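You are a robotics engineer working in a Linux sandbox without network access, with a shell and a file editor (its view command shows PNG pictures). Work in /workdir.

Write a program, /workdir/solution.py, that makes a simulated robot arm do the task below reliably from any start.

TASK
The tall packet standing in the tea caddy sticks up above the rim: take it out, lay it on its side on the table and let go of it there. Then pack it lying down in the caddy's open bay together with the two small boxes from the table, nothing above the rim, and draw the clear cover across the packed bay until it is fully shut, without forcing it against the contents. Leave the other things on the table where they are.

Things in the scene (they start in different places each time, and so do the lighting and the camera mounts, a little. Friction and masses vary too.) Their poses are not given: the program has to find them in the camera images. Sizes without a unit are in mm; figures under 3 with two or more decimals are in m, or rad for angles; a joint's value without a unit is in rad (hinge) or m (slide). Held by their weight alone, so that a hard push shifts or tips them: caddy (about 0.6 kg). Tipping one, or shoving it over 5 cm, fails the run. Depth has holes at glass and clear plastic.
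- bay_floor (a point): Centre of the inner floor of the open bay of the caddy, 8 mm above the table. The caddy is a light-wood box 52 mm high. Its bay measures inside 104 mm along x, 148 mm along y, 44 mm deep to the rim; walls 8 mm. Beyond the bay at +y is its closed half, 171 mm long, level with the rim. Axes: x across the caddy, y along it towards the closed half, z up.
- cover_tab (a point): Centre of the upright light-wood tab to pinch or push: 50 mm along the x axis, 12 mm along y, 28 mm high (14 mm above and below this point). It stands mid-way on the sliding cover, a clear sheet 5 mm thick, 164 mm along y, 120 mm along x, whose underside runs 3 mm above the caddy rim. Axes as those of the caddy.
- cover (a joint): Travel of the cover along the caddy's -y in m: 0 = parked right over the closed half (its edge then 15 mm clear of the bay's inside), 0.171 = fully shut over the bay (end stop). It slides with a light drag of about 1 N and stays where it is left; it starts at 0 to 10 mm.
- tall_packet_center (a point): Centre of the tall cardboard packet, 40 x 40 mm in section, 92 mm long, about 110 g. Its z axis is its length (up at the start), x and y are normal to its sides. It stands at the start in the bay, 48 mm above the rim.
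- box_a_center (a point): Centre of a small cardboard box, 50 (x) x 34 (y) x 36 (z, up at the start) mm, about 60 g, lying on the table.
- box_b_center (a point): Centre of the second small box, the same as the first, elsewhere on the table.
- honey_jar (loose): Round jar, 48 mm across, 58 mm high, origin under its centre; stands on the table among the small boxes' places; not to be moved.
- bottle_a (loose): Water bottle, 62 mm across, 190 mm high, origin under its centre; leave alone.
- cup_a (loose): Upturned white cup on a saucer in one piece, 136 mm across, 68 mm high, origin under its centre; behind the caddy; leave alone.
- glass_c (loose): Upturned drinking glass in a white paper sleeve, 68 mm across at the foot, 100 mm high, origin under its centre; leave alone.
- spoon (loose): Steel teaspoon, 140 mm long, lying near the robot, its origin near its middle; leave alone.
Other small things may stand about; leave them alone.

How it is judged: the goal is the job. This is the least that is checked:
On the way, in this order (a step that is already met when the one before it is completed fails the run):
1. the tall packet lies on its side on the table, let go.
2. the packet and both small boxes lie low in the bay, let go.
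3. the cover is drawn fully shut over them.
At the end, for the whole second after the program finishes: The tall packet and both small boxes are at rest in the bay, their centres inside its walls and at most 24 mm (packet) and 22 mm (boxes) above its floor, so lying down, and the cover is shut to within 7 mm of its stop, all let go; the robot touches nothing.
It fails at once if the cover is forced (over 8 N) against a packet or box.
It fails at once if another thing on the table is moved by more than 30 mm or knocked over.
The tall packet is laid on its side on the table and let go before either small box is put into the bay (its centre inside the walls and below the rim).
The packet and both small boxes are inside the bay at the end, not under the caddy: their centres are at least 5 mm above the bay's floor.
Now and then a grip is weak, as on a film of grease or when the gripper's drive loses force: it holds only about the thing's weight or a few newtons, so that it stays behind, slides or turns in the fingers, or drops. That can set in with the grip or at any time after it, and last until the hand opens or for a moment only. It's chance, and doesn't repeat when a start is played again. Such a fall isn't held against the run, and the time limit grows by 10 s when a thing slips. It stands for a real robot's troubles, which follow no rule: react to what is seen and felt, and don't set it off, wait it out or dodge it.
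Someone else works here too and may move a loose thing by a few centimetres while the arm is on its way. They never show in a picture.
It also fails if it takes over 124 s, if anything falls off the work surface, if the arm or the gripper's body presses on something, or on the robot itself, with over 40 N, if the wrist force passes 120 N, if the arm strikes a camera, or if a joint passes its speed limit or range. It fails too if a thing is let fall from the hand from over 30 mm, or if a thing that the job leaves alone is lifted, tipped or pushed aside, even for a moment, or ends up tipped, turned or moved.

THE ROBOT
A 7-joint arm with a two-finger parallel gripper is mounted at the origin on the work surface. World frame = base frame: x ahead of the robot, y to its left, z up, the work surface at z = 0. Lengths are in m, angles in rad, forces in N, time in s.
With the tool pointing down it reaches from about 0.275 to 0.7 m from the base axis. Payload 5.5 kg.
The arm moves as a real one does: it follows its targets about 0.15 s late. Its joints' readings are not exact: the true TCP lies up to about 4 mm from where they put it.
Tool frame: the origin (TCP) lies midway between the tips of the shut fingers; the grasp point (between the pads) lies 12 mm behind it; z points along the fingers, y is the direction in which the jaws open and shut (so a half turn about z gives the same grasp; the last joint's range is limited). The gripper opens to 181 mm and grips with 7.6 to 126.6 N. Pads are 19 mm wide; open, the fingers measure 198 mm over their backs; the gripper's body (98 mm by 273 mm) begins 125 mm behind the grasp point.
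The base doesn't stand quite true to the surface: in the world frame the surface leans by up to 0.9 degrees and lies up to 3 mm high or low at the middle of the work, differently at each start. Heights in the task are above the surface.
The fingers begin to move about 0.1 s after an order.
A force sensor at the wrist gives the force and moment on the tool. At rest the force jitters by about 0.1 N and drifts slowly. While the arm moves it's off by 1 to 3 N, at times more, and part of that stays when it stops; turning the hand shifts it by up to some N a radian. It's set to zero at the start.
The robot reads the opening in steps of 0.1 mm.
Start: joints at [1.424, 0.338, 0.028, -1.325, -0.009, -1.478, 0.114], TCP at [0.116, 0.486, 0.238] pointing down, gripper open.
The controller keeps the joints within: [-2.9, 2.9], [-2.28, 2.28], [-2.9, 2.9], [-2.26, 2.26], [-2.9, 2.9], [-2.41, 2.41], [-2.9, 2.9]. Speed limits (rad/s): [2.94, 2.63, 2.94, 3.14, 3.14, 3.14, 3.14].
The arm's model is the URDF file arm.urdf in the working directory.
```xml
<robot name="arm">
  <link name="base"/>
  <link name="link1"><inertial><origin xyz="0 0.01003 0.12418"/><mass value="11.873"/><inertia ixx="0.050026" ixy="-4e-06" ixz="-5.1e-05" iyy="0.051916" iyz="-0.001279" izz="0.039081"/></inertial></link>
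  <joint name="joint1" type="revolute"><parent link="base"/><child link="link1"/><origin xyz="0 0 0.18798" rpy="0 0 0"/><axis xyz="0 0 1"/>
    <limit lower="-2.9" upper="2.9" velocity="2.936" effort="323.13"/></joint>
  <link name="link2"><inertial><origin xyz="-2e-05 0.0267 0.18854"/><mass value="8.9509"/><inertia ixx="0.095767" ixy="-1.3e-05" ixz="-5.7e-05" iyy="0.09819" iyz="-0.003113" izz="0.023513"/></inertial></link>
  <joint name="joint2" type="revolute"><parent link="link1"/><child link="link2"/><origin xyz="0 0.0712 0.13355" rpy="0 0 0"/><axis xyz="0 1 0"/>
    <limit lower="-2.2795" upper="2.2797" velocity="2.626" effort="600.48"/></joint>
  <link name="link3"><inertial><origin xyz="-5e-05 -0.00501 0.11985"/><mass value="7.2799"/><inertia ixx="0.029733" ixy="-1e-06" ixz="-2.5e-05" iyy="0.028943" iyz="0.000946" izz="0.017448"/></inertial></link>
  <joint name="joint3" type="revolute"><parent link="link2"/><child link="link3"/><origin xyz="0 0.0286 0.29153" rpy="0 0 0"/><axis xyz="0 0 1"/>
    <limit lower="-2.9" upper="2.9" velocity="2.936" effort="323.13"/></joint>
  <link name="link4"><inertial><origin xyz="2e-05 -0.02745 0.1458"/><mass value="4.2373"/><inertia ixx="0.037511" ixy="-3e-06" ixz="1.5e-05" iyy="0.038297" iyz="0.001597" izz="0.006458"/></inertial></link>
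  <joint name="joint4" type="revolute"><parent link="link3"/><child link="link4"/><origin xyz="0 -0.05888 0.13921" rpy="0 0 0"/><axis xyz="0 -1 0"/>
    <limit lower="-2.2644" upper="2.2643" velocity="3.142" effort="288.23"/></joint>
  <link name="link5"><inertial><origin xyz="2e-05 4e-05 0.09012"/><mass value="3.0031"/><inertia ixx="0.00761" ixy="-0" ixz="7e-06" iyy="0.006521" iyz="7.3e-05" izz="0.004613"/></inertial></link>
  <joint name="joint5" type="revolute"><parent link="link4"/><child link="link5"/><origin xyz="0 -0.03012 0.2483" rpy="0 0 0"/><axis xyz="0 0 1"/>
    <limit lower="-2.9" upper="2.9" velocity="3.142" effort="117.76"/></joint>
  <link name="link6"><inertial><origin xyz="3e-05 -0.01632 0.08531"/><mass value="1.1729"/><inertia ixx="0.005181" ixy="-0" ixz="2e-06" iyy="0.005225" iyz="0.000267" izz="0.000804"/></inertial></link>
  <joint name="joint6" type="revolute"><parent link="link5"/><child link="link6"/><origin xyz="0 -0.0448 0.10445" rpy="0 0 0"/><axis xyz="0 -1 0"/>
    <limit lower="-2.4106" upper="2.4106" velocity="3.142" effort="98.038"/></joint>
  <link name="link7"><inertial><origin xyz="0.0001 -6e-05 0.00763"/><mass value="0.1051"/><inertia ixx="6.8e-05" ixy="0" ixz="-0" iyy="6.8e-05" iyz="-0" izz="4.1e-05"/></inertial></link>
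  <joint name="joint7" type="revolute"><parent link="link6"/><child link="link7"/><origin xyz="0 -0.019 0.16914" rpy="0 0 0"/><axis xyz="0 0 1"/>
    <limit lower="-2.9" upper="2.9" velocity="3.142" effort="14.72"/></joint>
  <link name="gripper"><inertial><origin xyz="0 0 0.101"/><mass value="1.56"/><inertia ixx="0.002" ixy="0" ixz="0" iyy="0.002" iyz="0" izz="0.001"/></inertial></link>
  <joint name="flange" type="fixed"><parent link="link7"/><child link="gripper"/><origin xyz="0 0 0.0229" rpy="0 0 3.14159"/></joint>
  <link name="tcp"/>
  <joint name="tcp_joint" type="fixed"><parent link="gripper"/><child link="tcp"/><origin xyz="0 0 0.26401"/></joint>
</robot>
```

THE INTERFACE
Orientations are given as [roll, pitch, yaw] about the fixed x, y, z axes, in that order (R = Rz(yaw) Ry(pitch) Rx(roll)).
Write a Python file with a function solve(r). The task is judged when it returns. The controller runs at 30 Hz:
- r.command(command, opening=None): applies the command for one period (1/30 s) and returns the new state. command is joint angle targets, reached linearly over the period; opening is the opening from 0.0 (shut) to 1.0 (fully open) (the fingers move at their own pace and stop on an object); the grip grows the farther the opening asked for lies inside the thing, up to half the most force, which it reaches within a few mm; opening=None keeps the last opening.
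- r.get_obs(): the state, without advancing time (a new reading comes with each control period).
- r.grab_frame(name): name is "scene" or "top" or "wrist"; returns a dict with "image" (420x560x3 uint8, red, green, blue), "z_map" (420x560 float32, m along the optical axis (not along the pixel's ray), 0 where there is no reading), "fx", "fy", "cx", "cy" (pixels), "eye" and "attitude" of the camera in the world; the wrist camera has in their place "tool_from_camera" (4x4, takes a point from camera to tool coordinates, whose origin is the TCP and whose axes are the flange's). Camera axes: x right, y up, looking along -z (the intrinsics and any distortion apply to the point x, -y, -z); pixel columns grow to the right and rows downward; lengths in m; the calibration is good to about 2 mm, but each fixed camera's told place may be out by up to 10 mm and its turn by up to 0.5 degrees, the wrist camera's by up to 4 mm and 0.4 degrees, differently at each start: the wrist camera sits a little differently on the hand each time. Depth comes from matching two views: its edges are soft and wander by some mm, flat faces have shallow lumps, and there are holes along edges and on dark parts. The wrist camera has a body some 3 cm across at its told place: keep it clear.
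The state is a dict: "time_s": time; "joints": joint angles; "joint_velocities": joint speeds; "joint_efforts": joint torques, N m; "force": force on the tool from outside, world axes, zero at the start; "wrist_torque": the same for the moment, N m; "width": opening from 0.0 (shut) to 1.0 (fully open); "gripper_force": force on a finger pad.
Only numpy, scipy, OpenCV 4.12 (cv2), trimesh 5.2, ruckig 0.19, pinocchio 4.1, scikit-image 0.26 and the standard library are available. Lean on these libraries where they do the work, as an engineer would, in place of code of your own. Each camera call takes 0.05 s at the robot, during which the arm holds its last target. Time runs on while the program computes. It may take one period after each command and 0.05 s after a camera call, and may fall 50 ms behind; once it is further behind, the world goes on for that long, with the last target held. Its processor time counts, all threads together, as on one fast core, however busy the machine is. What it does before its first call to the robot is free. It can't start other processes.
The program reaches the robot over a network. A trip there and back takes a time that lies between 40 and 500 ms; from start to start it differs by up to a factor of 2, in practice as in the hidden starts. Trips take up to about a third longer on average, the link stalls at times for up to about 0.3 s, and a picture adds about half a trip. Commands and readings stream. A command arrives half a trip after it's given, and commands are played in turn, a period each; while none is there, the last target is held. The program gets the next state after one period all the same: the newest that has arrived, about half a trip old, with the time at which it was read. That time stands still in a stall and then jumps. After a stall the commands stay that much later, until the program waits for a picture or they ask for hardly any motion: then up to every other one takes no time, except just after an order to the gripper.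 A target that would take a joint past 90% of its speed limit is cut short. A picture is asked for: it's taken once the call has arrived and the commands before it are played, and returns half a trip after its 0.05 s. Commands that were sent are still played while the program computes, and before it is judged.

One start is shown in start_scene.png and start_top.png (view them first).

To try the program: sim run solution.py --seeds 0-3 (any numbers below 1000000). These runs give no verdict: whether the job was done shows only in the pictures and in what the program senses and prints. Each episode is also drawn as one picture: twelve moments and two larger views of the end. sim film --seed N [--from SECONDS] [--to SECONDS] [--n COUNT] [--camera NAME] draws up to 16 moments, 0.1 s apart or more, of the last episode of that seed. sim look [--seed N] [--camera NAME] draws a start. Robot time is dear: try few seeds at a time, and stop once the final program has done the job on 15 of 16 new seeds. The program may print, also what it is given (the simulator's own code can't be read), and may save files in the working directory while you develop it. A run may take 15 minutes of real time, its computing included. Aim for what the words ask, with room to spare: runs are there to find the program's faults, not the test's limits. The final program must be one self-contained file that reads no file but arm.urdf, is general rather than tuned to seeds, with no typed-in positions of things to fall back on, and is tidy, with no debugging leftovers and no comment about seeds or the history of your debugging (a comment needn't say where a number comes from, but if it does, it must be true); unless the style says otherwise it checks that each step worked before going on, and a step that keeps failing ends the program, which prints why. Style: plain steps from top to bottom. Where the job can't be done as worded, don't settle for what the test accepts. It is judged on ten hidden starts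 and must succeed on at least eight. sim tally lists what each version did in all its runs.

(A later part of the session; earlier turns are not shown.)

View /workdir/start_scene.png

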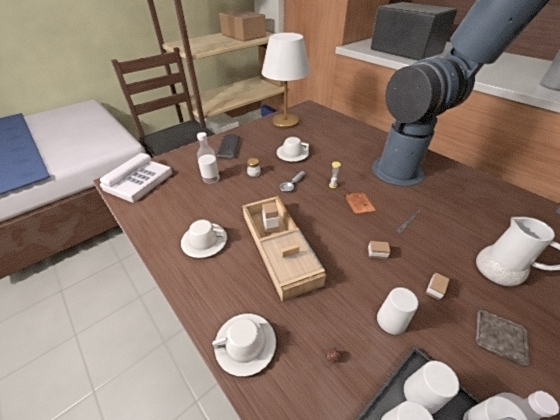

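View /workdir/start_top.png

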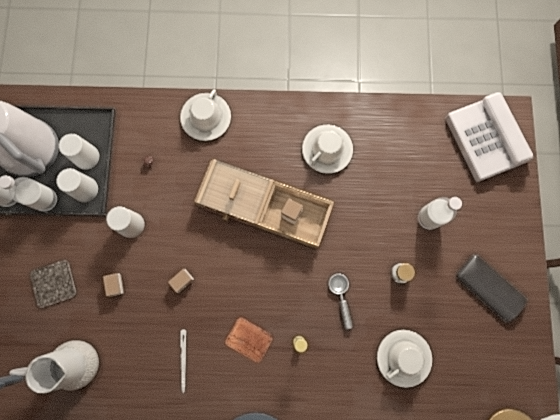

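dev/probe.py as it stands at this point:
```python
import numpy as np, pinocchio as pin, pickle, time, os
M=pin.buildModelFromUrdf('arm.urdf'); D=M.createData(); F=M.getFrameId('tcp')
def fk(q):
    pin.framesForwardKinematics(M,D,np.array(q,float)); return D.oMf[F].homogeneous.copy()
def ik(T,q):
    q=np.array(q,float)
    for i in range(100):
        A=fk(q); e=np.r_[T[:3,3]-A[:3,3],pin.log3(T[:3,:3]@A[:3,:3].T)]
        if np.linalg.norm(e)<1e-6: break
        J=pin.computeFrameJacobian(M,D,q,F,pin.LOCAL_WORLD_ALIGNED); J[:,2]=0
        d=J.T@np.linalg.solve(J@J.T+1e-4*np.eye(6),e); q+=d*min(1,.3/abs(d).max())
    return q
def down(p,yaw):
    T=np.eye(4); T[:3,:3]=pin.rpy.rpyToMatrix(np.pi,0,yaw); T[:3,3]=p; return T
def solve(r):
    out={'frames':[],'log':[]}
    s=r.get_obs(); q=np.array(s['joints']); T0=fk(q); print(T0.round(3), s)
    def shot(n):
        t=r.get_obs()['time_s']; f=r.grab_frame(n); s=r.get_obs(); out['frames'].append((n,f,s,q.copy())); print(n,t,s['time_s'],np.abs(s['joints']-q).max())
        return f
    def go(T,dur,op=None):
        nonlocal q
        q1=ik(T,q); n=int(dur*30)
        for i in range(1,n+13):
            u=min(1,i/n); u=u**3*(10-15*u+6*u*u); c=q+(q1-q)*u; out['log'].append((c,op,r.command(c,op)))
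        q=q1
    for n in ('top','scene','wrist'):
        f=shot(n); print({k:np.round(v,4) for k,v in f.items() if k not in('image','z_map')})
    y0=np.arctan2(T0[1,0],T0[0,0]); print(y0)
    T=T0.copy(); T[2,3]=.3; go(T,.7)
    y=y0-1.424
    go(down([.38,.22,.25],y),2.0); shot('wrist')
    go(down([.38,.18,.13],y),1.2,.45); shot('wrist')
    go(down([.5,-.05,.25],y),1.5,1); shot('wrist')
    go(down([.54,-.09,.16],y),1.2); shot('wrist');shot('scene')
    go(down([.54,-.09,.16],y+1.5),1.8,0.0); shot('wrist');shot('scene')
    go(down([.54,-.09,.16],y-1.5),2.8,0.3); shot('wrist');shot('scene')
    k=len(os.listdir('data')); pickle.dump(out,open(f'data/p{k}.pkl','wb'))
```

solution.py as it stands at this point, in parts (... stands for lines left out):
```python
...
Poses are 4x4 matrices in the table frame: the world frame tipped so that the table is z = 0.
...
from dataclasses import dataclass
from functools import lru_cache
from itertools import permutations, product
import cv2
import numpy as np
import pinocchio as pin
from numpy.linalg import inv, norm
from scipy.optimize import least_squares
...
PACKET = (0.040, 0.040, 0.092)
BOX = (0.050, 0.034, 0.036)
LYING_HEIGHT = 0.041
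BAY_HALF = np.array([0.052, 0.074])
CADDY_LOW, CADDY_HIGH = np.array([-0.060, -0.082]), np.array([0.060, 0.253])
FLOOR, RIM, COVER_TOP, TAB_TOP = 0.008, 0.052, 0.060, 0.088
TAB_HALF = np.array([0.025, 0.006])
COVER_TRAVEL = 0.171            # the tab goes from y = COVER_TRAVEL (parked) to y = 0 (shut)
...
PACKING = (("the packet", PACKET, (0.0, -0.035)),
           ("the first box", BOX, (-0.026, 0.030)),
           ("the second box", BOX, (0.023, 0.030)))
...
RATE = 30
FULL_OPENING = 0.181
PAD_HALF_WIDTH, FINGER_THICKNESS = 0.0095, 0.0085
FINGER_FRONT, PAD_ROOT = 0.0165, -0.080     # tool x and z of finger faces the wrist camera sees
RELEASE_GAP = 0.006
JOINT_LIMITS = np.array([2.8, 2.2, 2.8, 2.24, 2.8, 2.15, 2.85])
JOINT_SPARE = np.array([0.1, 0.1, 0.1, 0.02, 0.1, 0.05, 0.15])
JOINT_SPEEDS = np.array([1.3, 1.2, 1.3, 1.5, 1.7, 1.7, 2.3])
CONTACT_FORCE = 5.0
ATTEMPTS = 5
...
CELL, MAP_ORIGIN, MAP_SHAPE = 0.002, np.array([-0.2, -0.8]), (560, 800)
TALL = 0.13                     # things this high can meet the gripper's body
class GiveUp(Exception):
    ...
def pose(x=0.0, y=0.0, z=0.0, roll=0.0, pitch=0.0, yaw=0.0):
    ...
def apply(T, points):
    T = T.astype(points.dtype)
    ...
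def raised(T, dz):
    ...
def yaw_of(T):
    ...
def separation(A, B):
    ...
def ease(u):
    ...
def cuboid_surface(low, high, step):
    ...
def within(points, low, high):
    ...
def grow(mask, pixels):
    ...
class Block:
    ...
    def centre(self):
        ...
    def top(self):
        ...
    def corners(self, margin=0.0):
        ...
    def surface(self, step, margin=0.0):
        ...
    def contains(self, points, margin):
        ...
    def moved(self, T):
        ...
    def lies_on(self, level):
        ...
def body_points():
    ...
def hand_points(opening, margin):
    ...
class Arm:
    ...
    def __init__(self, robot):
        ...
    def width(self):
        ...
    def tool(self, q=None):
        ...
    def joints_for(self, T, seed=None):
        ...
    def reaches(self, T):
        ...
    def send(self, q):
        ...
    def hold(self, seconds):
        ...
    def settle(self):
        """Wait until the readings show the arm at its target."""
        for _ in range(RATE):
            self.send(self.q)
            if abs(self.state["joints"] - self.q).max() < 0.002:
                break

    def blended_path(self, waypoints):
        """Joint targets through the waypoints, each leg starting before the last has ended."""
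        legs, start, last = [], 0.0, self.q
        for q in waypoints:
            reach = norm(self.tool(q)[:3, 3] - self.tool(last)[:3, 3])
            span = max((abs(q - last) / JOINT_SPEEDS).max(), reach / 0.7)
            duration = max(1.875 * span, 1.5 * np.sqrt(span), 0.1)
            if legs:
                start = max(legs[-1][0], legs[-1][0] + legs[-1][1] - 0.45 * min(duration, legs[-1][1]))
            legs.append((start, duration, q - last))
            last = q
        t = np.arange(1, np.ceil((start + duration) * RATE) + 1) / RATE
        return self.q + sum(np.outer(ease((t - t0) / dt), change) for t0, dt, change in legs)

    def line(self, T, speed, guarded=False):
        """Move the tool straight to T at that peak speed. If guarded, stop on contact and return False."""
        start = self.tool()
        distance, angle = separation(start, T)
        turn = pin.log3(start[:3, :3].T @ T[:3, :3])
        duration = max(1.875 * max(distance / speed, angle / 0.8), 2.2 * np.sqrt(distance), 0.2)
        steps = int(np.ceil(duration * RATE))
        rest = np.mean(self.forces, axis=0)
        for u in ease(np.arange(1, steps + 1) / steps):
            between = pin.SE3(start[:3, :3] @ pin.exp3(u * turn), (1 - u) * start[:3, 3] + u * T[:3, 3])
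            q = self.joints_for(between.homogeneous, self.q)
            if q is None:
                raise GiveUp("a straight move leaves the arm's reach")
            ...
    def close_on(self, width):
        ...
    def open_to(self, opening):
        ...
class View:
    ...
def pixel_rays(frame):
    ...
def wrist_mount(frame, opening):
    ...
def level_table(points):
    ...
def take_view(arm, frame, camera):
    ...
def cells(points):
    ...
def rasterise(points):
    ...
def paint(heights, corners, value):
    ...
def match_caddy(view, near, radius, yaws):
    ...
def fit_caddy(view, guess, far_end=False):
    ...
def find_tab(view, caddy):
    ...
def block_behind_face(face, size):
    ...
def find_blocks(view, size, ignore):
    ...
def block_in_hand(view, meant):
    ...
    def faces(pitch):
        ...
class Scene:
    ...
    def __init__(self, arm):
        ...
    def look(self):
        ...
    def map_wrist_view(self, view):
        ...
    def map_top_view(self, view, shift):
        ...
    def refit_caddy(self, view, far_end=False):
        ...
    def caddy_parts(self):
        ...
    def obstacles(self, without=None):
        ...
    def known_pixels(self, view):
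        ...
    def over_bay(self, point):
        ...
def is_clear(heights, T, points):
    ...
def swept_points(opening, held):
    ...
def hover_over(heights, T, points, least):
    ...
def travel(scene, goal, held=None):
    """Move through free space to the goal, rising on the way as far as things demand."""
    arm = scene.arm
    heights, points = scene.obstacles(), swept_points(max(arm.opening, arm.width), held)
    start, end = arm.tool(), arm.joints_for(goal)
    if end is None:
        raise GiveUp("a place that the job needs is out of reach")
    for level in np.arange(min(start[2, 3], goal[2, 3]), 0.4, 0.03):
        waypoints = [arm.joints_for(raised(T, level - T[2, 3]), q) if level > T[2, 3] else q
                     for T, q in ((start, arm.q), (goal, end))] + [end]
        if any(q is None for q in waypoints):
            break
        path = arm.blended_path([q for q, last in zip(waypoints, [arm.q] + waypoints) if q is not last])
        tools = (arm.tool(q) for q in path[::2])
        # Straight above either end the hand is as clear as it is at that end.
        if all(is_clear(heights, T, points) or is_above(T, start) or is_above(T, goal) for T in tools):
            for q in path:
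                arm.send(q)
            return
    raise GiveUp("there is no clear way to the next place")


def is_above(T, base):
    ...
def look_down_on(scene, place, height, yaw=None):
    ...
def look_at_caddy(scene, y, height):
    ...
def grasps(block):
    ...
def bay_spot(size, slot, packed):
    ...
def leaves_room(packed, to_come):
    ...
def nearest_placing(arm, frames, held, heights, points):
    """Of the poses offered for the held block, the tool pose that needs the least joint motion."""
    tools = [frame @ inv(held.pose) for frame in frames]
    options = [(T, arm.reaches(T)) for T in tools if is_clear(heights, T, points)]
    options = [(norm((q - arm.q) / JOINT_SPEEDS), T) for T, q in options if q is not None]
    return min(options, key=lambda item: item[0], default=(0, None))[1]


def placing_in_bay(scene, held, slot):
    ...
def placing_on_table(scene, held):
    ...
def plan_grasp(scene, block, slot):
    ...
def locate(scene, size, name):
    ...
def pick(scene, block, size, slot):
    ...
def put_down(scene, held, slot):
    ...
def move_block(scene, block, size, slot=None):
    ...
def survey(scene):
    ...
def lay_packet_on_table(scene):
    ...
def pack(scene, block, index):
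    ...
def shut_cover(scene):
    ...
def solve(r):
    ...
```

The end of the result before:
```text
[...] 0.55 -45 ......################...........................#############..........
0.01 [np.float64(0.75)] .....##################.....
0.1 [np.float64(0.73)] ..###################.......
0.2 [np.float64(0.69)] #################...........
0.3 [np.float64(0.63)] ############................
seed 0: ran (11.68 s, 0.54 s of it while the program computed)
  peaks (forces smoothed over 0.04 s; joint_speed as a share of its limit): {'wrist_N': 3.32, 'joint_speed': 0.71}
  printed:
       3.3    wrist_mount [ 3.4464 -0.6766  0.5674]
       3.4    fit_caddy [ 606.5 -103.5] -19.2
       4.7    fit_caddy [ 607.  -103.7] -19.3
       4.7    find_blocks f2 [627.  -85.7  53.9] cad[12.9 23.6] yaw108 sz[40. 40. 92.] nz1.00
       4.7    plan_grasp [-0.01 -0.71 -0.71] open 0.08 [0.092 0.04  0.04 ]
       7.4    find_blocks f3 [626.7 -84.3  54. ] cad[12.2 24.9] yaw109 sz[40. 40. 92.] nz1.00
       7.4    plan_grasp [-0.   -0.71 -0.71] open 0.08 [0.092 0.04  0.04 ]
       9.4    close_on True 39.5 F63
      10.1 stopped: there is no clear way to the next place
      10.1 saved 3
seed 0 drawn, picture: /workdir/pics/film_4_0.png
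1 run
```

```bash
cd /workdir; cat > dev/replay.py <<'E'
import pickle,sys,numpy as np
sys.path.insert(0,'.'); import solution as S
np.set_printoptions(precision=4,suppress=True,linewidth=150)
class R:
    def __init__(s,k): d=pickle.load(open(f'data/p{k}.pkl','rb')); s.F=d['frames']; s.L=d['log']; s.s=s.F[0][2]; s.i=s.j=0
    def get_obs(s): return s.s
    def grab_frame(s,n): _,f,s.s,_=s.F[s.i]; s.i+=1; return f
    def command(s,q,o): s.s=s.L[min(s.j,len(s.L)-1)][2]; s.j+=1; return s.s
E
cat > dev/d.py <<'E'
exec(open('dev/replay.py').read())
tr=S.travel
def t(sc,goal,held=None):
    if held is not None:
        a=sc.arm; H=sc.obstacles(); pts=S.swept_points(max(a.opening,a.width),held); e=a.joints_for(goal); print(a.q,e,a.tool()[:3,3],goal[:3,3])
        for dz in (0,.05,.1,.15): print(a.joints_for(S.raised(a.tool(),dz),a.q),a.joints_for(S.raised(goal,dz),e))
        for q in a.blended_path([e])[::3]:
            T=a.tool(q); P=S.apply(T,pts); g=P[:,2]-H[S.cells(P)]; print(T[:3,3],T[:3,2],g.min().round(3),pts[g.argmin()],P[g.argmin()])
    tr(sc,goal,held)
S.travel=t; S.solve(R(3))
E
python dev/d.py
```

```text
[ 0.3912  0.8719  0.0281 -1.1685 -0.7199 -1.503   2.1918] [-0.4382  1.098   0.0281 -0.7833  0.4389 -1.9071  0.6332] [ 0.6267 -0.0906  0.1417] [ 0.4689 -0.0553  0.0537]
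[ 0.3912  0.8719  0.0281 -1.1685 -0.7199 -1.503   2.1918] [-0.4382  1.098   0.0281 -0.7833  0.4389 -1.9071  0.6332]
[ 0.3913  0.8309  0.0281 -1.1013 -0.7169 -1.585   2.1211] [-0.4392  1.0454  0.0281 -0.7432  0.4556 -1.9907  0.6764]
[ 0.3914  0.8033  0.0281 -1.0111 -0.7207 -1.6739  2.0437] [-0.4403  1.0052  0.0281 -0.6771  0.4803 -2.0858  0.7299]
[ 0.3912  0.7927  0.0281 -0.8917 -0.7337 -1.7711  1.9564] None
[ 0.6266 -0.0906  0.1416] [-0.0029 -0.707  -0.7072] 0.009 [-0.0354 -0.034   0.0746] [ 0.6605 -0.1185  0.0639]
[ 0.6226 -0.0933  0.1387] [-0.0169 -0.7016 -0.7123] 0.048 [-0.0728  0.0264  0.0372] [ 0.5952 -0.0674  0.0615]
[ 0.6078 -0.1027  0.1276] [-0.0687 -0.6789 -0.731 ] 0.038 [-0.0354 -0.034   0.0746] [ 0.6354 -0.1281  0.0467]
[ 0.5792 -0.1165  0.1073] [-0.1646 -0.6234 -0.7644] -0.022 [-0.0354  0.0264  0.0746] [ 0.5382 -0.1343  0.0331]
[ 0.5397 -0.1273  0.0805] [-0.29   -0.5171 -0.8053] -0.061 [-0.0354 -0.0264  0.0746] [ 0.5385 -0.1366 -0.0056]
[ 0.4976 -0.1269  0.0535] [-0.4129 -0.3505 -0.8406] -0.035 [-0.0354 -0.034   0.0746] [ 0.4913 -0.1194 -0.0352]
[ 0.4642 -0.1135  0.0333] [-0.4975 -0.1357 -0.8568] -0.05 [-0.0354 -0.034   0.0746] [ 0.4495 -0.0845 -0.0498]
[ 0.447  -0.093   0.0244] [-0.5235  0.0936 -0.8468] -0.048 [-0.0354 -0.034   0.0746] [ 0.4296 -0.0428 -0.0474]
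[ 0.4454 -0.0741  0.0265] [-0.4973  0.2983 -0.8147] -0.031 [-0.0354 -0.034   0.0746] [ 0.4295 -0.0078 -0.031 ]
[ 0.4528 -0.0623  0.0354] [-0.4448  0.4524 -0.773 ] -0.009 [-0.0354 -0.034   0.0746] [ 0.4396  0.0141 -0.0088]
[ 0.4615 -0.0571  0.0452] [-0.3945  0.5498 -0.7363] 0.011 [-0.0354 -0.034   0.0746] [0.4505 0.0245 0.0107]
[ 0.467  -0.0556  0.0516] [-0.3636  0.598  -0.7142] 0.022 [-0.0297 -0.034   0.0689] [0.4613 0.0212 0.0224]
[ 0.4688 -0.0554  0.0536] [-0.3539  0.6119 -0.7073] 0.025 [-0.0014 -0.0264  0.0406] [ 0.4768 -0.0164  0.0259]
stopped: there is no clear way to the next place
```

```bash
cd /workdir; python - <<'E'
s=open('solution.py').read()
a=s.index("    def blended_path"); b=s.index("    def line(")
s=s[:a]+'''    def blended_path(self, waypoints):
        """Joint targets through the waypoints, each leg starting before the last has ended and
        held to an even climb or descent; None if that is out of reach."""
        legs, start, last = [], 0.0, self.q
        for q in waypoints:
            shift = self.tool(q)[:3, 3] - self.tool(last)[:3, 3]
            span = max((abs(q - last) / JOINT_SPEEDS).max(), norm(shift) / 0.7)
            duration = max(1.875 * span, 1.5 * np.sqrt(span), 0.1)
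            if legs:
                start = legs[-1][0] + legs[-1][1] - 0.45 * min(duration, legs[-1][1])
            legs.append((start, duration, np.r_[q - last, shift[2]]))
            last = q
        t = np.arange(1, np.ceil((start + duration) * RATE) + 1) / RATE
        path = []
        for row in np.r_[self.q, self.tool()[2, 3]] + sum(np.outer(ease((t - t0) / dt), d) for t0, dt, d in legs):
            T = self.tool(row[:7])
            path.append(self.joints_for(raised(T, row[7] - T[2, 3]), row[:7]))
            if path[-1] is None:
                return None
        return path

'''+s[b:]
s=s.replace('''        tools = (arm.tool(q) for q in path[::2])
        # Straight above either end the hand is as clear as it is at that end.
        if all(is_clear(heights, T, points) or is_above(T, start) or is_above(T, goal) for T in tools):
''','''        # Straight above either end the hand is as clear as it is at that end.
        if path and all(is_clear(heights, T, points) or is_above(T, start) or is_above(T, goal)
                        for T in map(arm.tool, path[::2])):
''')
s=s.replace('''the tool pose that needs the least joint motion."""''','''the tool pose with the least joint motion and stretch."""''')
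s=s.replace('''    options = [(norm((q - arm.q) / JOINT_SPEEDS), T) for T, q in options if q is not None]
''','''    options = [(norm((q - arm.q) / JOINT_SPEEDS) + 2 * max(0, q[3] - arm.home[3]), T)
               for T, q in options if q is not None]
''')
open('solution.py','w').write(s)
E
sim run dev/wrap.py --seeds 0
```

```text
seed 0: ran (74.08 s, 1.43 s of it while the program computed)
  peaks (forces smoothed over 0.04 s; joint_speed as a share of its limit): {'wrist_N': 36.22, 'joint_speed': 0.72}
  printed:
       3.3    wrist_mount [ 3.463  -0.6162  0.4208]
       3.3    fit_caddy [ 606.8 -103.6] -19.4
       4.7    fit_caddy [ 606.7 -103.8] -19.5
       4.7    find_blocks f2 [627.1 -85.6  53.9] cad[13.2 24. ] yaw109 sz[40. 40. 92.] nz1.00
       4.7    plan_grasp [-0.01 -0.71 -0.71] open 0.08 [0.092 0.04  0.04 ]
       6.9    find_blocks f3 [626.  -84.9  53.9] cad[11.9 24.2] yaw21 sz[40. 40. 92.] nz1.00
       7.0    plan_grasp [ 0.02 -0.71 -0.71] open 0.08 [0.092 0.04  0.04 ]
       9.1    close_on True 39.5 F63
      13.1    block_in_hand f4 d[ 1.7 -0.   0.3] ang 0.0 [0.092 0.04  0.04 ]
      18.0    find_blocks f5 [461.4 -58.3  20.1] cad[-152.1   -5.5] yaw20 sz[40. 92. 40.] nz1.00
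      18.0 the packet lies on the table
      18.0    plan_grasp [-0. -0. -1.] open 0.08 [0.092 0.04  0.04 ]
      19.9    find_blocks f6 [460.2 -62.2  20.1] cad[-152.    -9.6] yaw20 sz[40. 92. 40.] nz1.00
      20.0    plan_grasp [-0. -0. -1.] open 0.08 [0.092 0.04  0.04 ]
      22.0    close_on True 39.5 F63
      24.7    fit_caddy [ 607.2 -105.9] -19.4
      24.7    block_in_hand f7 d[-0.7 -0.   0. ] ang 0.0 [0.092 0.04  0.04 ]
      30.1    fit_caddy [ 605.3 -103.5] -19.5
      30.1    find_blocks f8 [ 593.5 -136.7   28.1] cad[  0.  -35.2] yaw88 sz[40. 92. 40.] nz1.00
      30.1 the packet lies in the bay
      32.3    find_blocks f9 [420.  349.8  17.8] cad[-325.8  365.5] yaw109 sz[50. 34. 36.] nz1.00
      32.3    plan_grasp [-0. -0. -1.] open 0.09 [0.034 0.05  0.036]
      33.9    find_blocks f10 [423.3 347.9  17.8] cad[-322.1  364.9] yaw109 sz[50. 34. 36.] nz1.00
      33.9    plan_grasp [-0. -0. -1.] open 0.09 [0.034 0.05  0.036]
      36.1    close_on True 49.5 F63
      38.8    fit_caddy [ 607.8 -105.3] -19.5
      38.8    block_in_hand f11 d[-1.1  0.  -1.5] ang 0.0 [0.034 0.05  0.036]
      44.1    fit_caddy [ 607.3 -103.5] -19.4
      44.1    find_blocks f12 [593.3 -66.   25.9] cad[-25.7  30.7] yaw90 sz[50. 34. 36.] nz1.00
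      44.1 the first box lies in the bay
      45.9    find_blocks f13 [423.3 155.4  18. ] cad[-259.6  183.1] yaw53 sz[34. 50. 36.] nz1.00
      45.9    plan_grasp [ 0. -0. -1.] open 0.09 [0.034 0.05  0.036]
      47.2    find_blocks f14 [424.4 154.7  17.9] cad[-258.3  182.8] yaw50 sz[34. 50. 36.] nz1.00
      47.2    plan_grasp [ 0. -0. -1.] open 0.09 [0.034 0.05  0.036]
      49.3    close_on True 49.5 F63
      51.9    fit_caddy [ 608.  -106.4] -19.5
      51.9    block_in_hand f15 d[ 0.6  0.  -0. ] ang 0.0 [0.034 0.05  0.036]
      57.2    fit_caddy [ 605.5 -104. ] -19.3
      57.2    find_blocks f16 [636.4 -84.6  25.9] cad[22.8 28.6] yaw90 sz[50. 34. 36.] nz1.00
      57.2 the second box lies in the bay
      58.5    fit_caddy [617.3 -76.7] -19.5
      66.7    fit_caddy [ 606.4 -103.8] -19.4
      72.6    fit_caddy [ 607.1 -102.6] -19.4
      72.6 the cover is shut, 1.4 mm from its stop
      72.6 saved 4
seed 0 drawn, picture: /workdir/pics/film_5_0.png
1 run
```

View /workdir/pics/film_5_0.png

```bash
cd /workdir; cat > dev/sheet.py <<'E'
import pickle,sys,numpy as np,cv2
d=pickle.load(open(f'data/p{sys.argv[1]}.pkl','rb')); ims=[]
for i in map(int,sys.argv[2:]):
    im=d['frames'][i][1]['image'][...,::-1].copy(); cv2.putText(im,str(i),(5,400),0,1,(0,255,255),2); ims.append(im)
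while len(ims)%3: ims.append(ims[0]*0)
cv2.imwrite('m.png',np.vstack([np.hstack(ims[i:i+3]) for i in range(0,len(ims),3)]))
E
cat > dev/forces.py <<'E'
import pickle,sys,numpy as np
sys.path.insert(0,'dev'); from probe import fk
d=pickle.load(open(f'data/p{sys.argv[1]}.pkl','rb')); L=d['log']
if len(sys.argv)>2:
  for q,o,s in L[::2]:
    if float(sys.argv[2])<s['time_s']<float(sys.argv[3]): print('%.2f'%s['time_s'],(fk(q)[:3,3]*1e3).round(1),(fk(s['joints'])[:3,3]*1e3).round(1),s['force'].round(1),'%.1f %.1f %.0f'%(o*181,s['width']*181,s['gripper_force']))
else:
  F=np.array([s['force'] for _,_,s in L]); t=[s['time_s'] for _,_,s in L]
  from scipy.ndimage import median_filter
  e=np.linalg.norm(F-median_filter(F,(61,1)),axis=1); last=-9
  for i in range(len(e)):
    if e[i]>4 and e[i]==e[max(0,i-15):i+15].max(): print('%.1f s: %.1f N'%(t[i],e[i]),F[i].round(1))
E
python dev/sheet.py 4 3 4 5 7 8 15 17 18 19; python dev/forces.py 4; python dev/forces.py 4 61 71
```

View /workdir/m.png

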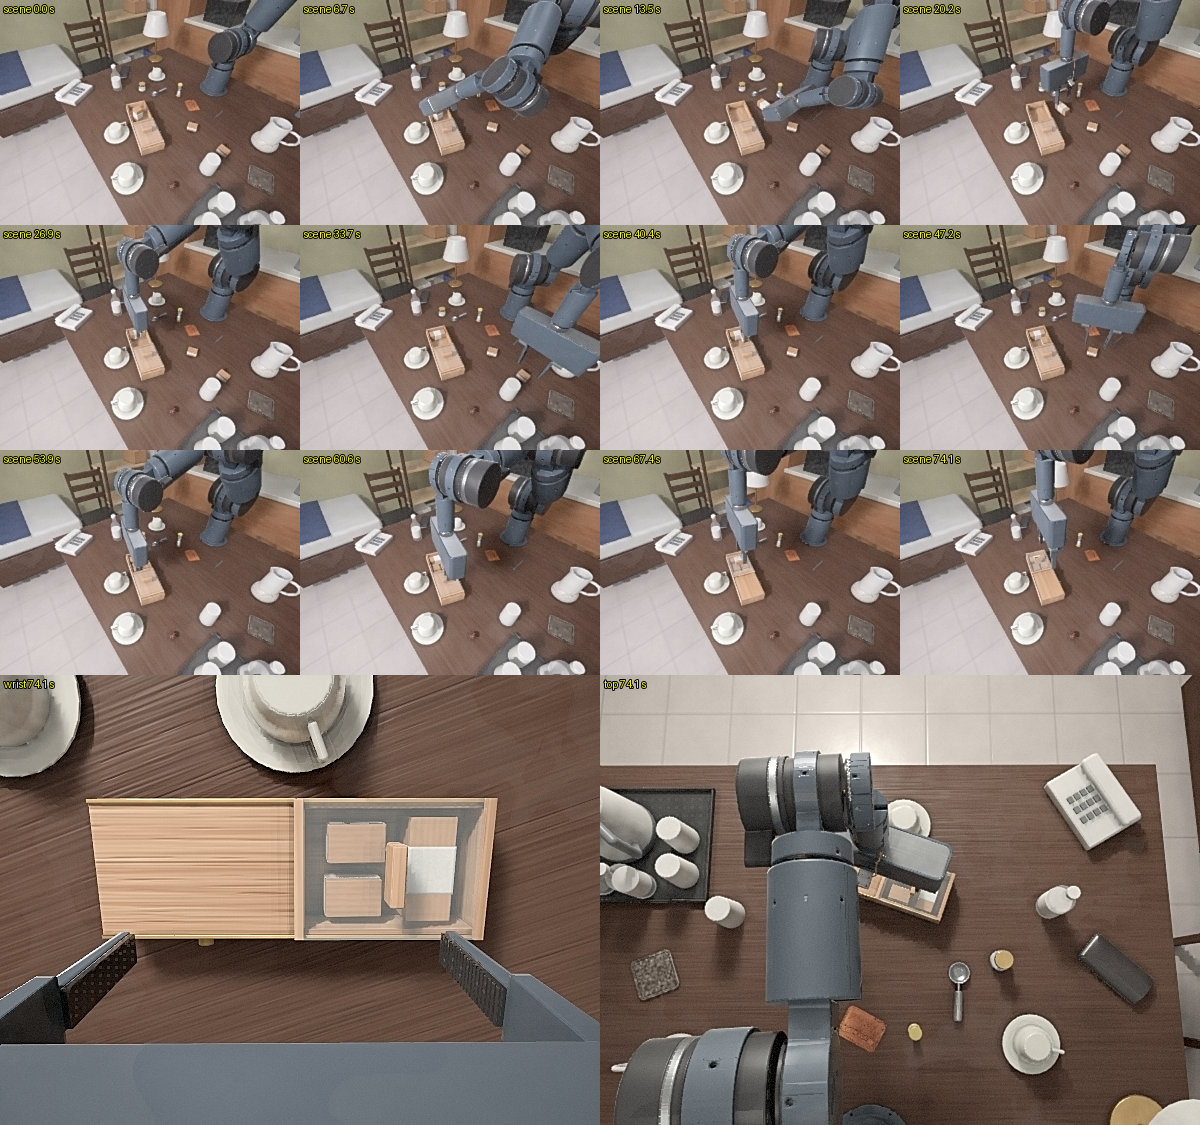

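```text
15.3 s: 16.8 N [-4.   4.7 12.5]
27.7 s: 37.6 N [-1.  -0.  37.1]
44.7 s: 5.0 N [ 4.6 -8.  -1.5]
44.7 s: 5.0 N [ 4.6 -8.  -1.5]
49.8 s: 4.0 N [ 0.5 -2.2 -2.8]
51.0 s: 7.0 N [ 7.8 -6.9 -0.1]
55.0 s: 22.1 N [-2.4 -4.7 21.5]
57.7 s: 4.0 N [ 0.1 -6.9 -1.7]
61.02 [661.5  46.8  77.5] [661.4  47.2  78.4] [ 2.8 -4.4  0.2] 26.0 26.0 0
61.08 [661.5  46.8  77.5] [661.5  47.2  78. ] [ 2.6 -4.1 -0.1] 26.0 26.0 0
61.13 [661.4  46.8  77.5] [661.6  47.2  77.8] [ 2.7 -4.3 -0.2] 26.0 26.0 0
61.16 [661.4  46.7  77.5] [661.6  47.2  77.8] [ 2.5 -4.2  0.3] 26.0 26.0 0
61.26 [661.3  46.4  77.5] [661.7  47.2  77.7] [ 2.6 -4.1  0. ] 26.0 26.0 0
61.34 [661.2  46.   77.5] [661.6  47.2  77.7] [ 2.7 -4.1  0. ] 26.0 26.0 0
61.38 [660.9  45.3  77.4] [661.6  47.2  77.6] [ 2.4 -4.2  0.2] 26.0 26.0 0
61.45 [660.6  44.4  77.4] [661.6  47.2  77.6] [ 2.6 -4.1  0.3] 26.0 26.0 0
61.52 [660.2  43.1  77.4] [661.5  47.2  77.5] [ 2.5 -4.   0.2] 26.0 26.0 0
61.60 [659.6  41.6  77.4] [661.3  47.2  77.3] [ 2.9 -3.9  0.2] 26.0 26.0 0
61.67 [659.   39.8  77.4] [661.1  46.6  77. ] [ 2.7 -4.2  0.2] 26.0 26.0 0
61.71 [658.2  37.7  77.3] [660.9  46.3  76.8] [ 2.7 -4.2  0. ] 26.0 26.0 0
61.82 [657.4  35.3  77.3] [660.2  44.9  76. ] [ 2.5 -4.1  0.2] 26.0 26.0 0
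61.88 [656.4  32.5  77.3] [659.7  44.   75.4] [ 2.7 -3.9  0.2] 26.0 26.0 0
61.97 [655.3  29.5  77.2] [658.9  42.4  74.3] [ 2.8 -3.6 -0.4] 26.0 26.0 0
62.00 [654.1  26.1  77.2] [658.4  41.6  74. ] [ 2.8 -3.8 -0.3] 26.0 26.0 0
62.07 [652.8  22.5  77.1] [657.8  39.8  74. ] [ 2.6 -2.6 -1.6] 26.0 26.0 1
62.16 [651.5  18.6  77.1] [657.1  36.9  75.1] [ 3.  -3.  -1.1] 26.0 26.0 1
62.18 [650.   14.5  77. ] [657.   36.   75.5] [ 2.8 -3.  -0.9] 26.0 26.0 1
62.27 [648.5  10.2  76.9] [656.1  32.3  76.6] [ 3.  -2.4 -0.9] 26.0 26.0 1
62.27 [646.9   5.6  76.9] [656.1  32.3  76.6] [ 3.  -2.4 -0.9] 26.0 26.0 1
62.38 [645.2   0.9  76.8] [654.5  27.   77. ] [ 2.9 -2.6 -0.8] 26.0 26.0 1
62.48 [643.5  -3.9  76.7] [652.6  21.6  77. ] [ 2.4 -3.2 -0.4] 26.0 26.0 1
62.56 [641.8  -8.8  76.6] [651.3  17.9  77.1] [ 2.6 -3.5 -0.9] 26.0 26.0 1
62.62 [640.  -13.8  76.6] [650.6  15.6  77.2] [ 2.1 -2.  -0. ] 26.0 26.0 1
62.69 [638.2 -18.8  76.5] [649.5  12.1  77. ] [ 3.1 -2.5  1.5] 26.0 26.0 1
62.76 [636.4 -23.8  76.4] [648.    8.1  76.8] [ 3.5 -3.2  1.2] 26.0 26.0 1
62.82 [634.7 -28.8  76.3] [646.6   4.   76.8] [ 4.  -3.1  0.7] 26.0 26.0 1
62.84 [632.9 -33.7  76.3] [646.    2.2  76.8] [ 3.9 -3.4 -0.4] 26.0 26.0 1
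62.91 [631.2 -38.5  76.2] [644.2  -2.7  76.8] [ 3.6 -3.  -0.8] 26.0 26.0 1
62.98 [629.6 -43.2  76.1] [642.2  -8.4  76.7] [ 3.7 -2.9 -1.4] 26.0 26.0 1
63.07 [628.  -47.8  76.1] [640.  -14.7  76.6] [ 3.2 -2.7 -0.5] 26.0 26.0 1
63.16 [626.4 -52.1  76. ] [637.6 -21.6  76.6] [ 3.4 -2.8 -0. ] 26.0 26.0 1
63.21 [625.  -56.2  75.9] [636.3 -25.3  76.6] [ 3.6 -3.4  0.1] 26.0 26.0 1
63.28 [623.6 -60.1  75.9] [634.4 -30.4  76.5] [ 4.5 -3.3  0.4] 26.0 26.0 1
63.35 [622.3 -63.7  75.8] [632.6 -35.4  76.4] [ 4.2 -3.2 -0.2] 26.0 26.0 1
63.42 [621.1 -67.1  75.8] [630.6 -41.1  76.4] [ 3.7 -3.2  1.2] 26.0 26.0 1
63.47 [620.1 -70.1  75.7] [629.5 -44.1  76.3] [ 3.6 -2.6  1. ] 26.0 26.0 1
63.56 [619.1 -72.9  75.7] [627.3 -50.1  76.2] [ 3.7 -3.1  1.2] 26.0 26.0 1
63.61 [618.2 -75.3  75.7] [626.2 -53.3  76.1] [ 4.1 -3.6  0.8] 26.0 26.0 1
63.67 [617.5 -77.4  75.6] [624.9 -56.8  76. ] [ 3.6 -2.8  1.2] 26.0 26.0 1
63.77 [616.8 -79.2  75.6] [622.8 -62.5  76. ] [ 4.  -3.3  0.9] 26.0 26.0 1
63.83 [616.3 -80.7  75.6] [621.7 -65.5  75.9] [ 3.6 -3.   1. ] 26.0 26.0 1
63.89 [615.9 -81.9  75.6] [620.6 -68.7  75.8] [ 3.5 -3.1  0.8] 26.0 26.0 1
63.96 [615.5 -82.9  75.5] [619.6 -71.6  75.8] [ 3.1 -2.9  1.3] 26.0 26.0 1
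64.03 [615.3 -83.6  75.5] [618.6 -74.2  75.7] [ 3.  -2.9  1.5] 26.0 26.0 1
64.08 [615.1 -84.   75.5] [617.9 -76.2  75.7] [ 3.1 -3.1  1.6] 26.0 26.0 1
64.15 [615.  -84.3  75.5] [617.2 -78.2  75.7] [ 3.  -3.   1.6] 26.0 26.0 1
64.22 [615.  -84.4  75.5] [616.5 -80.1  75.7] [ 3.1 -3.2  1. ] 26.0 26.0 1
64.29 [615.  -84.4  75.5] [616.  -81.5  75.6] [ 2.9 -3.2  1.5] 26.0 26.0 1
64.36 [615.  -84.4  75.5] [615.7 -82.6  75.6] [ 3.  -3.2  1.6] 26.0 26.0 1
64.42 [615.  -84.4  75.5] [615.4 -83.2  75.6] [ 3.  -3.2  1.4] 26.0 26.0 1
64.49 [615.  -84.4  75.5] [615.2 -83.9  75.6] [ 3.  -3.3  1.2] 26.0 26.0 1
64.55 [615.  -84.4  75.5] [615.  -84.3  75.5] [ 3.  -3.3  1.6] 26.0 26.0 1
64.61 [615.  -84.4  75.5] [615.  -84.5  75.6] [ 3.1 -3.3  1.4] 26.0 26.0 1
64.68 [615.3 -83.6  75.5] [614.9 -84.7  75.6] [ 3.  -3.1  1.3] 26.0 26.0 1
64.75 [616.  -81.4  75.6] [614.9 -84.6  75.5] [ 3.  -3.1  1.3] 26.0 26.0 0
64.83 [616.3 -80.7  75.6] [614.9 -84.7  75.5] [ 3.2 -3.2  1.1] 26.0 26.0 0
64.89 [616.3 -80.7  76.4] [614.9 -84.6  75.5] [ 3.1 -3.   1.3] 26.0 26.0 0
64.92 [616.3 -80.7  80.9] [614.9 -84.6  75.6] [ 3.  -3.   1.1] 26.0 26.0 0
65.03 [616.3 -80.9  90. ] [615.  -84.6  75.6] [ 2.9 -3.2  1.2] 26.0 26.0 0
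65.09 [616.3 -81.1 102.3] [614.9 -84.6  75.5] [ 3.  -3.7  0.3] 26.0 26.0 0
65.16 [616.3 -81.2 115.3] [615.  -84.2  75.5] [ 2.5 -4.3  0.3] 26.0 26.0 0
65.22 [616.3 -81.4 126.2] [614.6 -83.5  75.6] [ 3.1 -4.1 -1. ] 26.0 26.0 0
65.28 [616.3 -81.5 133.1] [612.4 -82.9  77.4] [ 2.  -4.5 -1.8] 26.0 26.0 0
65.36 [616.3 -81.5 135.5] [612.1 -82.4  85.8] [ 2.3 -3.8 -1.6] 26.0 26.0 0
65.43 [616.4 -81.4 135.6] [613.8 -82.4  99. ] [ 3.1 -3.9 -0.8] 181.0 26.0 0
65.49 [616.9 -77.8 137.3] [614.9 -82.6 109.7] [ 3.1 -4.2  0.8] 181.0 26.0 0
65.56 [618.4 -67.6 142.1] [615.7 -82.8 120.7] [ 2.7 -4.6  1.5] 181.0 26.0 0
65.57 [620.3 -51.1 149.8] [615.8 -82.8 121.9] [ 2.6 -4.4  2. ] 181.0 26.0 0
65.57 [621.8 -31.4 158.9] [615.8 -82.8 121.9] [ 2.6 -4.4  2. ] 181.0 26.0 0
65.75 [622.5 -12.7 167.6] [616.3 -82.1 134.6] [ 2.7 -5.   0.1] 181.0 29.6 0
65.82 [622.5   1.2 174. ] [616.  -80.4 135.6] [ 2.6 -4.   0.3] 181.0 41.1 0
65.87 [622.4   8.3 177.3] [616.2 -79.2 136.1] [ 2.7 -3.9  0.3] 181.0 51.4 0
65.95 [622.3   9.6 177.9] [616.2 -77.  137.1] [ 2.3 -5.8 -0.6] 181.0 69.3 0
66.00 [622.3   9.6 177.9] [616.2 -73.  138.8] [ 2.3 -6.6 -1.4] 181.0 80.2 0
66.03 [622.3   9.6 177.9] [616.5 -69.6 140.3] [ 2.2 -7.  -1.6] 181.0 85.6 0
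66.16 [622.3   9.6 177.9] [620.4 -38.9 154.8] [ 3.  -4.3  0. ] 181.0 114.7 0
66.19 [622.3   9.6 177.9] [621.3 -29.6 159.2] [ 2.5 -4.4  0.3] 181.0 122.0 0
66.29 [622.3   9.6 177.9] [623.   -5.  170.6] [ 2.3 -2.5  0.9] 181.0 143.8 0
66.76 [622.4   8.4 177.2] [622.1   9.9 177.7] [ 2.7 -4.3 -0.1] 26.0 181.0 0
66.83 [622.6   2.1 173.4] [622.1   9.9 177.8] [ 2.6 -4.4  0.2] 26.0 181.0 0
66.92 [622.7 -10.8 165.5] [622.1  10.  177.8] [ 2.6 -4.3  0.2] 26.0 181.0 0
66.97 [622.2 -28.4 154.8] [622.2  10.  177.8] [ 2.9 -4.1 -0.2] 26.0 181.0 0
67.03 [620.8 -47.2 143.5] [622.2   9.9 177.8] [ 2.8 -3.6  0.1] 26.0 177.4 0
67.10 [618.9 -63.  133.8] [622.2   8.4 177.8] [ 1.7 -2.6 -0.1] 26.0 165.9 0
67.13 [617.4 -73.2 127.6] [623.3   6.3 177.8] [ 2.1 -2.2  1.2] 26.0 159.1 0
67.23 [616.8 -76.9 125.3] [626.9  -8.2 171.8] [ 3.4 -2.2  2.3] 26.0 137.6 0
67.31 [616.8 -77.1 125.2] [625.4 -25.6 161.9] [ 2.7 -3.9  0.9] 26.0 121.4 0
67.38 [616.8 -77.1 125.2] [623.5 -44.8 150.6] [ 3.3 -4.2 -0.5] 26.0 105.0 0
67.45 [616.8 -77.1 125.2] [621.  -59.6 141.5] [ 2.3 -6.  -0.6] 26.0 90.5 0
67.50 [616.8 -77.1 125.2] [619.6 -67.4 136.4] [ 1.9 -5.7 -0.9] 26.0 79.5 0
67.58 [616.8 -77.1 125.2] [618.2 -74.4 130.9] [ 2.4 -5.5 -0.4] 26.0 63.3 0
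67.62 [616.8 -77.1 125.2] [617.5 -76.4 128.7] [ 2.7 -5.3 -0.6] 26.0 52.3 0
67.67 [616.8 -77.1 125.2] [617.4 -76.9 127.6] [ 2.5 -5.  -0.3] 26.0 41.4 0
67.76 [616.8 -77.1 125.2] [617.5 -76.9 126.8] [ 2.6 -4.1  0. ] 26.0 28.9 0
67.83 [616.8 -77.1 125.2] [617.5 -76.9 126.5] [ 2.9 -4.2  0.3] 26.0 26.7 0
67.88 [616.8 -77.1 124.9] [617.3 -76.9 126.3] [ 2.8 -4.4  0.2] 26.0 26.2 0
67.94 [616.8 -77.1 124.1] [617.2 -76.9 126. ] [ 2.4 -4.4  0.3] 26.0 26.1 0
68.03 [616.7 -77.1 122.5] [617.  -76.8 125.7] [ 2.5 -4.4 -0.1] 26.0 26.0 0
68.08 [616.7 -77.  120. ] [617.  -76.4 125.5] [ 2.3 -3.9 -0.1] 26.0 26.0 0
68.16 [616.7 -77.  116.7] [617.  -76.2 125.2] [ 2.7 -4.1  0.3] 26.0 26.0 0
68.22 [616.7 -76.9 112.6] [617.  -76.2 125.1] [ 2.3 -4.1  0.3] 26.0 26.0 0
68.28 [616.7 -76.9 107.9] [617.  -76.2 124.8] [ 2.5 -4.3  0.4] 26.0 26.0 0
68.37 [616.7 -76.8 102.8] [617.1 -76.2 123.8] [ 2.6 -4.3  0.2] 26.0 26.0 0
68.44 [616.7 -76.7  97.6] [617.1 -76.5 121.8] [ 2.4 -4.9  0.5] 26.0 26.0 0
68.48 [616.7 -76.6  92.5] [617.1 -76.6 120.3] [ 2.6 -4.4  0.6] 26.0 26.0 0
68.55 [616.7 -76.6  87.8] [617.1 -76.7 117. ] [ 2.7 -4.7  0.5] 26.0 26.0 0
68.62 [616.7 -76.5  83.7] [616.9 -76.6 112.5] [ 2.9 -4.   0.4] 26.0 26.0 0
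68.66 [616.7 -76.5  80.4] [616.9 -76.6 110.2] [ 2.7 -4.3  0.5] 26.0 26.0 0
68.72 [616.7 -76.4  77.9] [616.8 -76.6 105.9] [ 2.6 -3.7  0.3] 26.0 26.0 0
68.81 [616.7 -76.4  76.3] [616.6 -76.5  98.9] [ 2.6 -4.1  0.2] 26.0 26.0 0
68.84 [616.7 -76.4  75.4] [616.6 -76.5  96.3] [ 2.5 -3.5 -0. ] 26.0 26.0 0
68.95 [616.7 -76.4  75.2] [616.5 -76.5  88.5] [ 2.3 -4.3  0.1] 26.0 26.0 0
69.04 [616.7 -76.4  75.2] [616.4 -76.4  83. ] [ 2.2 -3.8 -0.3] 26.0 26.0 0
69.09 [616.7 -76.4  75.2] [616.4 -76.4  80.6] [ 2.1 -3.9  0.1] 26.0 26.0 0
69.16 [616.7 -76.4  75.2] [616.4 -76.4  78.1] [ 2.7 -4.3 -0.1] 26.0 26.0 0
69.24 [616.7 -76.4  75.2] [616.5 -76.4  76.2] [ 2.4 -4.1 -0.1] 26.0 26.0 0
69.29 [616.7 -76.4  75.2] [616.5 -76.4  75.7] [ 2.6 -4.  -0.3] 26.0 26.0 0
69.34 [616.6 -76.5  75.2] [616.6 -76.4  75.4] [ 2.4 -4.   0.1] 26.0 26.0 0
69.44 [616.3 -77.3  75.2] [616.8 -76.4  75.3] [ 2.5 -4.3  0.1] 26.0 26.0 0
69.51 [615.7 -79.1  75.2] [616.8 -76.4  75.3] [ 2.5 -4.1  0.2] 26.0 26.0 0
69.58 [614.7 -81.9  75.1] [616.8 -76.4  75.3] [ 2.6 -4.1  0.1] 26.0 26.0 0
69.62 [613.3 -85.8  75.1] [616.8 -76.4  75.3] [ 2.6 -4.1 -0. ] 26.0 26.0 0
69.68 [611.8 -90.3  75. ] [616.8 -76.4  75.3] [ 2.6 -4.1  0.1] 26.0 26.0 0
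69.72 [610.  -95.1  74.9] [616.7 -76.4  75.2] [ 2.6 -4.   0.1] 26.0 26.0 0
69.83 [608.4 -99.9  74.9] [616.2 -76.4  74.7] [ 2.8 -3.5  0.1] 26.0 26.0 0
69.91 [ 606.9 -104.1   74.8] [615.1 -77.9  73.9] [ 3.3 -3.5  0.9] 26.0 26.0 0
69.96 [ 605.7 -107.5   74.8] [614.  -80.2  73.1] [ 3.1 -3.3  0. ] 26.0 26.0 0
70.04 [ 604.9 -109.8   74.7] [611.7 -85.7  71.7] [ 3.8 -1.9  1. ] 26.0 26.0 1
70.11 [ 604.4 -111.1   74.7] [609.8 -90.9  71.5] [ 2.8 -2.5 -1.2] 26.0 26.0 1
70.15 [ 604.3 -111.4   74.7] [608.8 -94.2  71.8] [ 2.8 -2.7 -1.7] 26.0 26.0 1
70.24 [ 604.3 -111.4   74.7] [ 607.  -101.1   73. ] [ 2.8 -3.9 -0.2] 26.0 26.0 1
70.31 [ 604.3 -111.4   74.7] [ 606.2 -104.9   73.9] [ 2.2 -3.2 -0.5] 26.0 26.0 1
70.37 [ 604.3 -111.4   74.7] [ 605.6 -107.5   74.4] [ 2.3 -3.2 -0.8] 26.0 26.0 1
70.43 [ 604.3 -111.4   74.7] [ 605.  -109.6   74.6] [ 2.4 -3.2 -1. ] 26.0 26.0 1
70.48 [ 604.3 -111.4   74.7] [ 604.6 -110.5   74.6] [ 2.7 -2.6 -0.7] 26.0 26.0 1
70.56 [ 604.6 -110.7   74.7] [ 604.4 -111.1   74.6] [ 2.8 -3.   0.5] 26.0 26.0 0
70.64 [ 605.3 -108.5   74.7] [ 604.4 -111.1   74.6] [ 2.6 -3.1  1. ] 26.0 26.0 0
70.71 [ 605.6 -107.7   74.7] [ 604.4 -111.1   74.6] [ 2.7 -3.   0.8] 26.0 26.0 0
70.73 [ 605.6 -107.7   75.6] [ 604.4 -111.2   74.6] [ 2.9 -3.1  1. ] 26.0 26.0 0
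70.84 [ 605.6 -107.8   80.1] [ 604.4 -111.2   74.6] [ 2.6 -3.4  1.1] 26.0 26.0 0
70.88 [ 605.6 -107.9   89.1] [ 604.5 -111.2   74.6] [ 3.  -3.2  1. ] 26.0 26.0 0
70.95 [ 605.7 -108.1  101.4] [ 604.4 -111.2   74.6] [ 2.8 -3.3  1.1] 26.0 26.0 0
```

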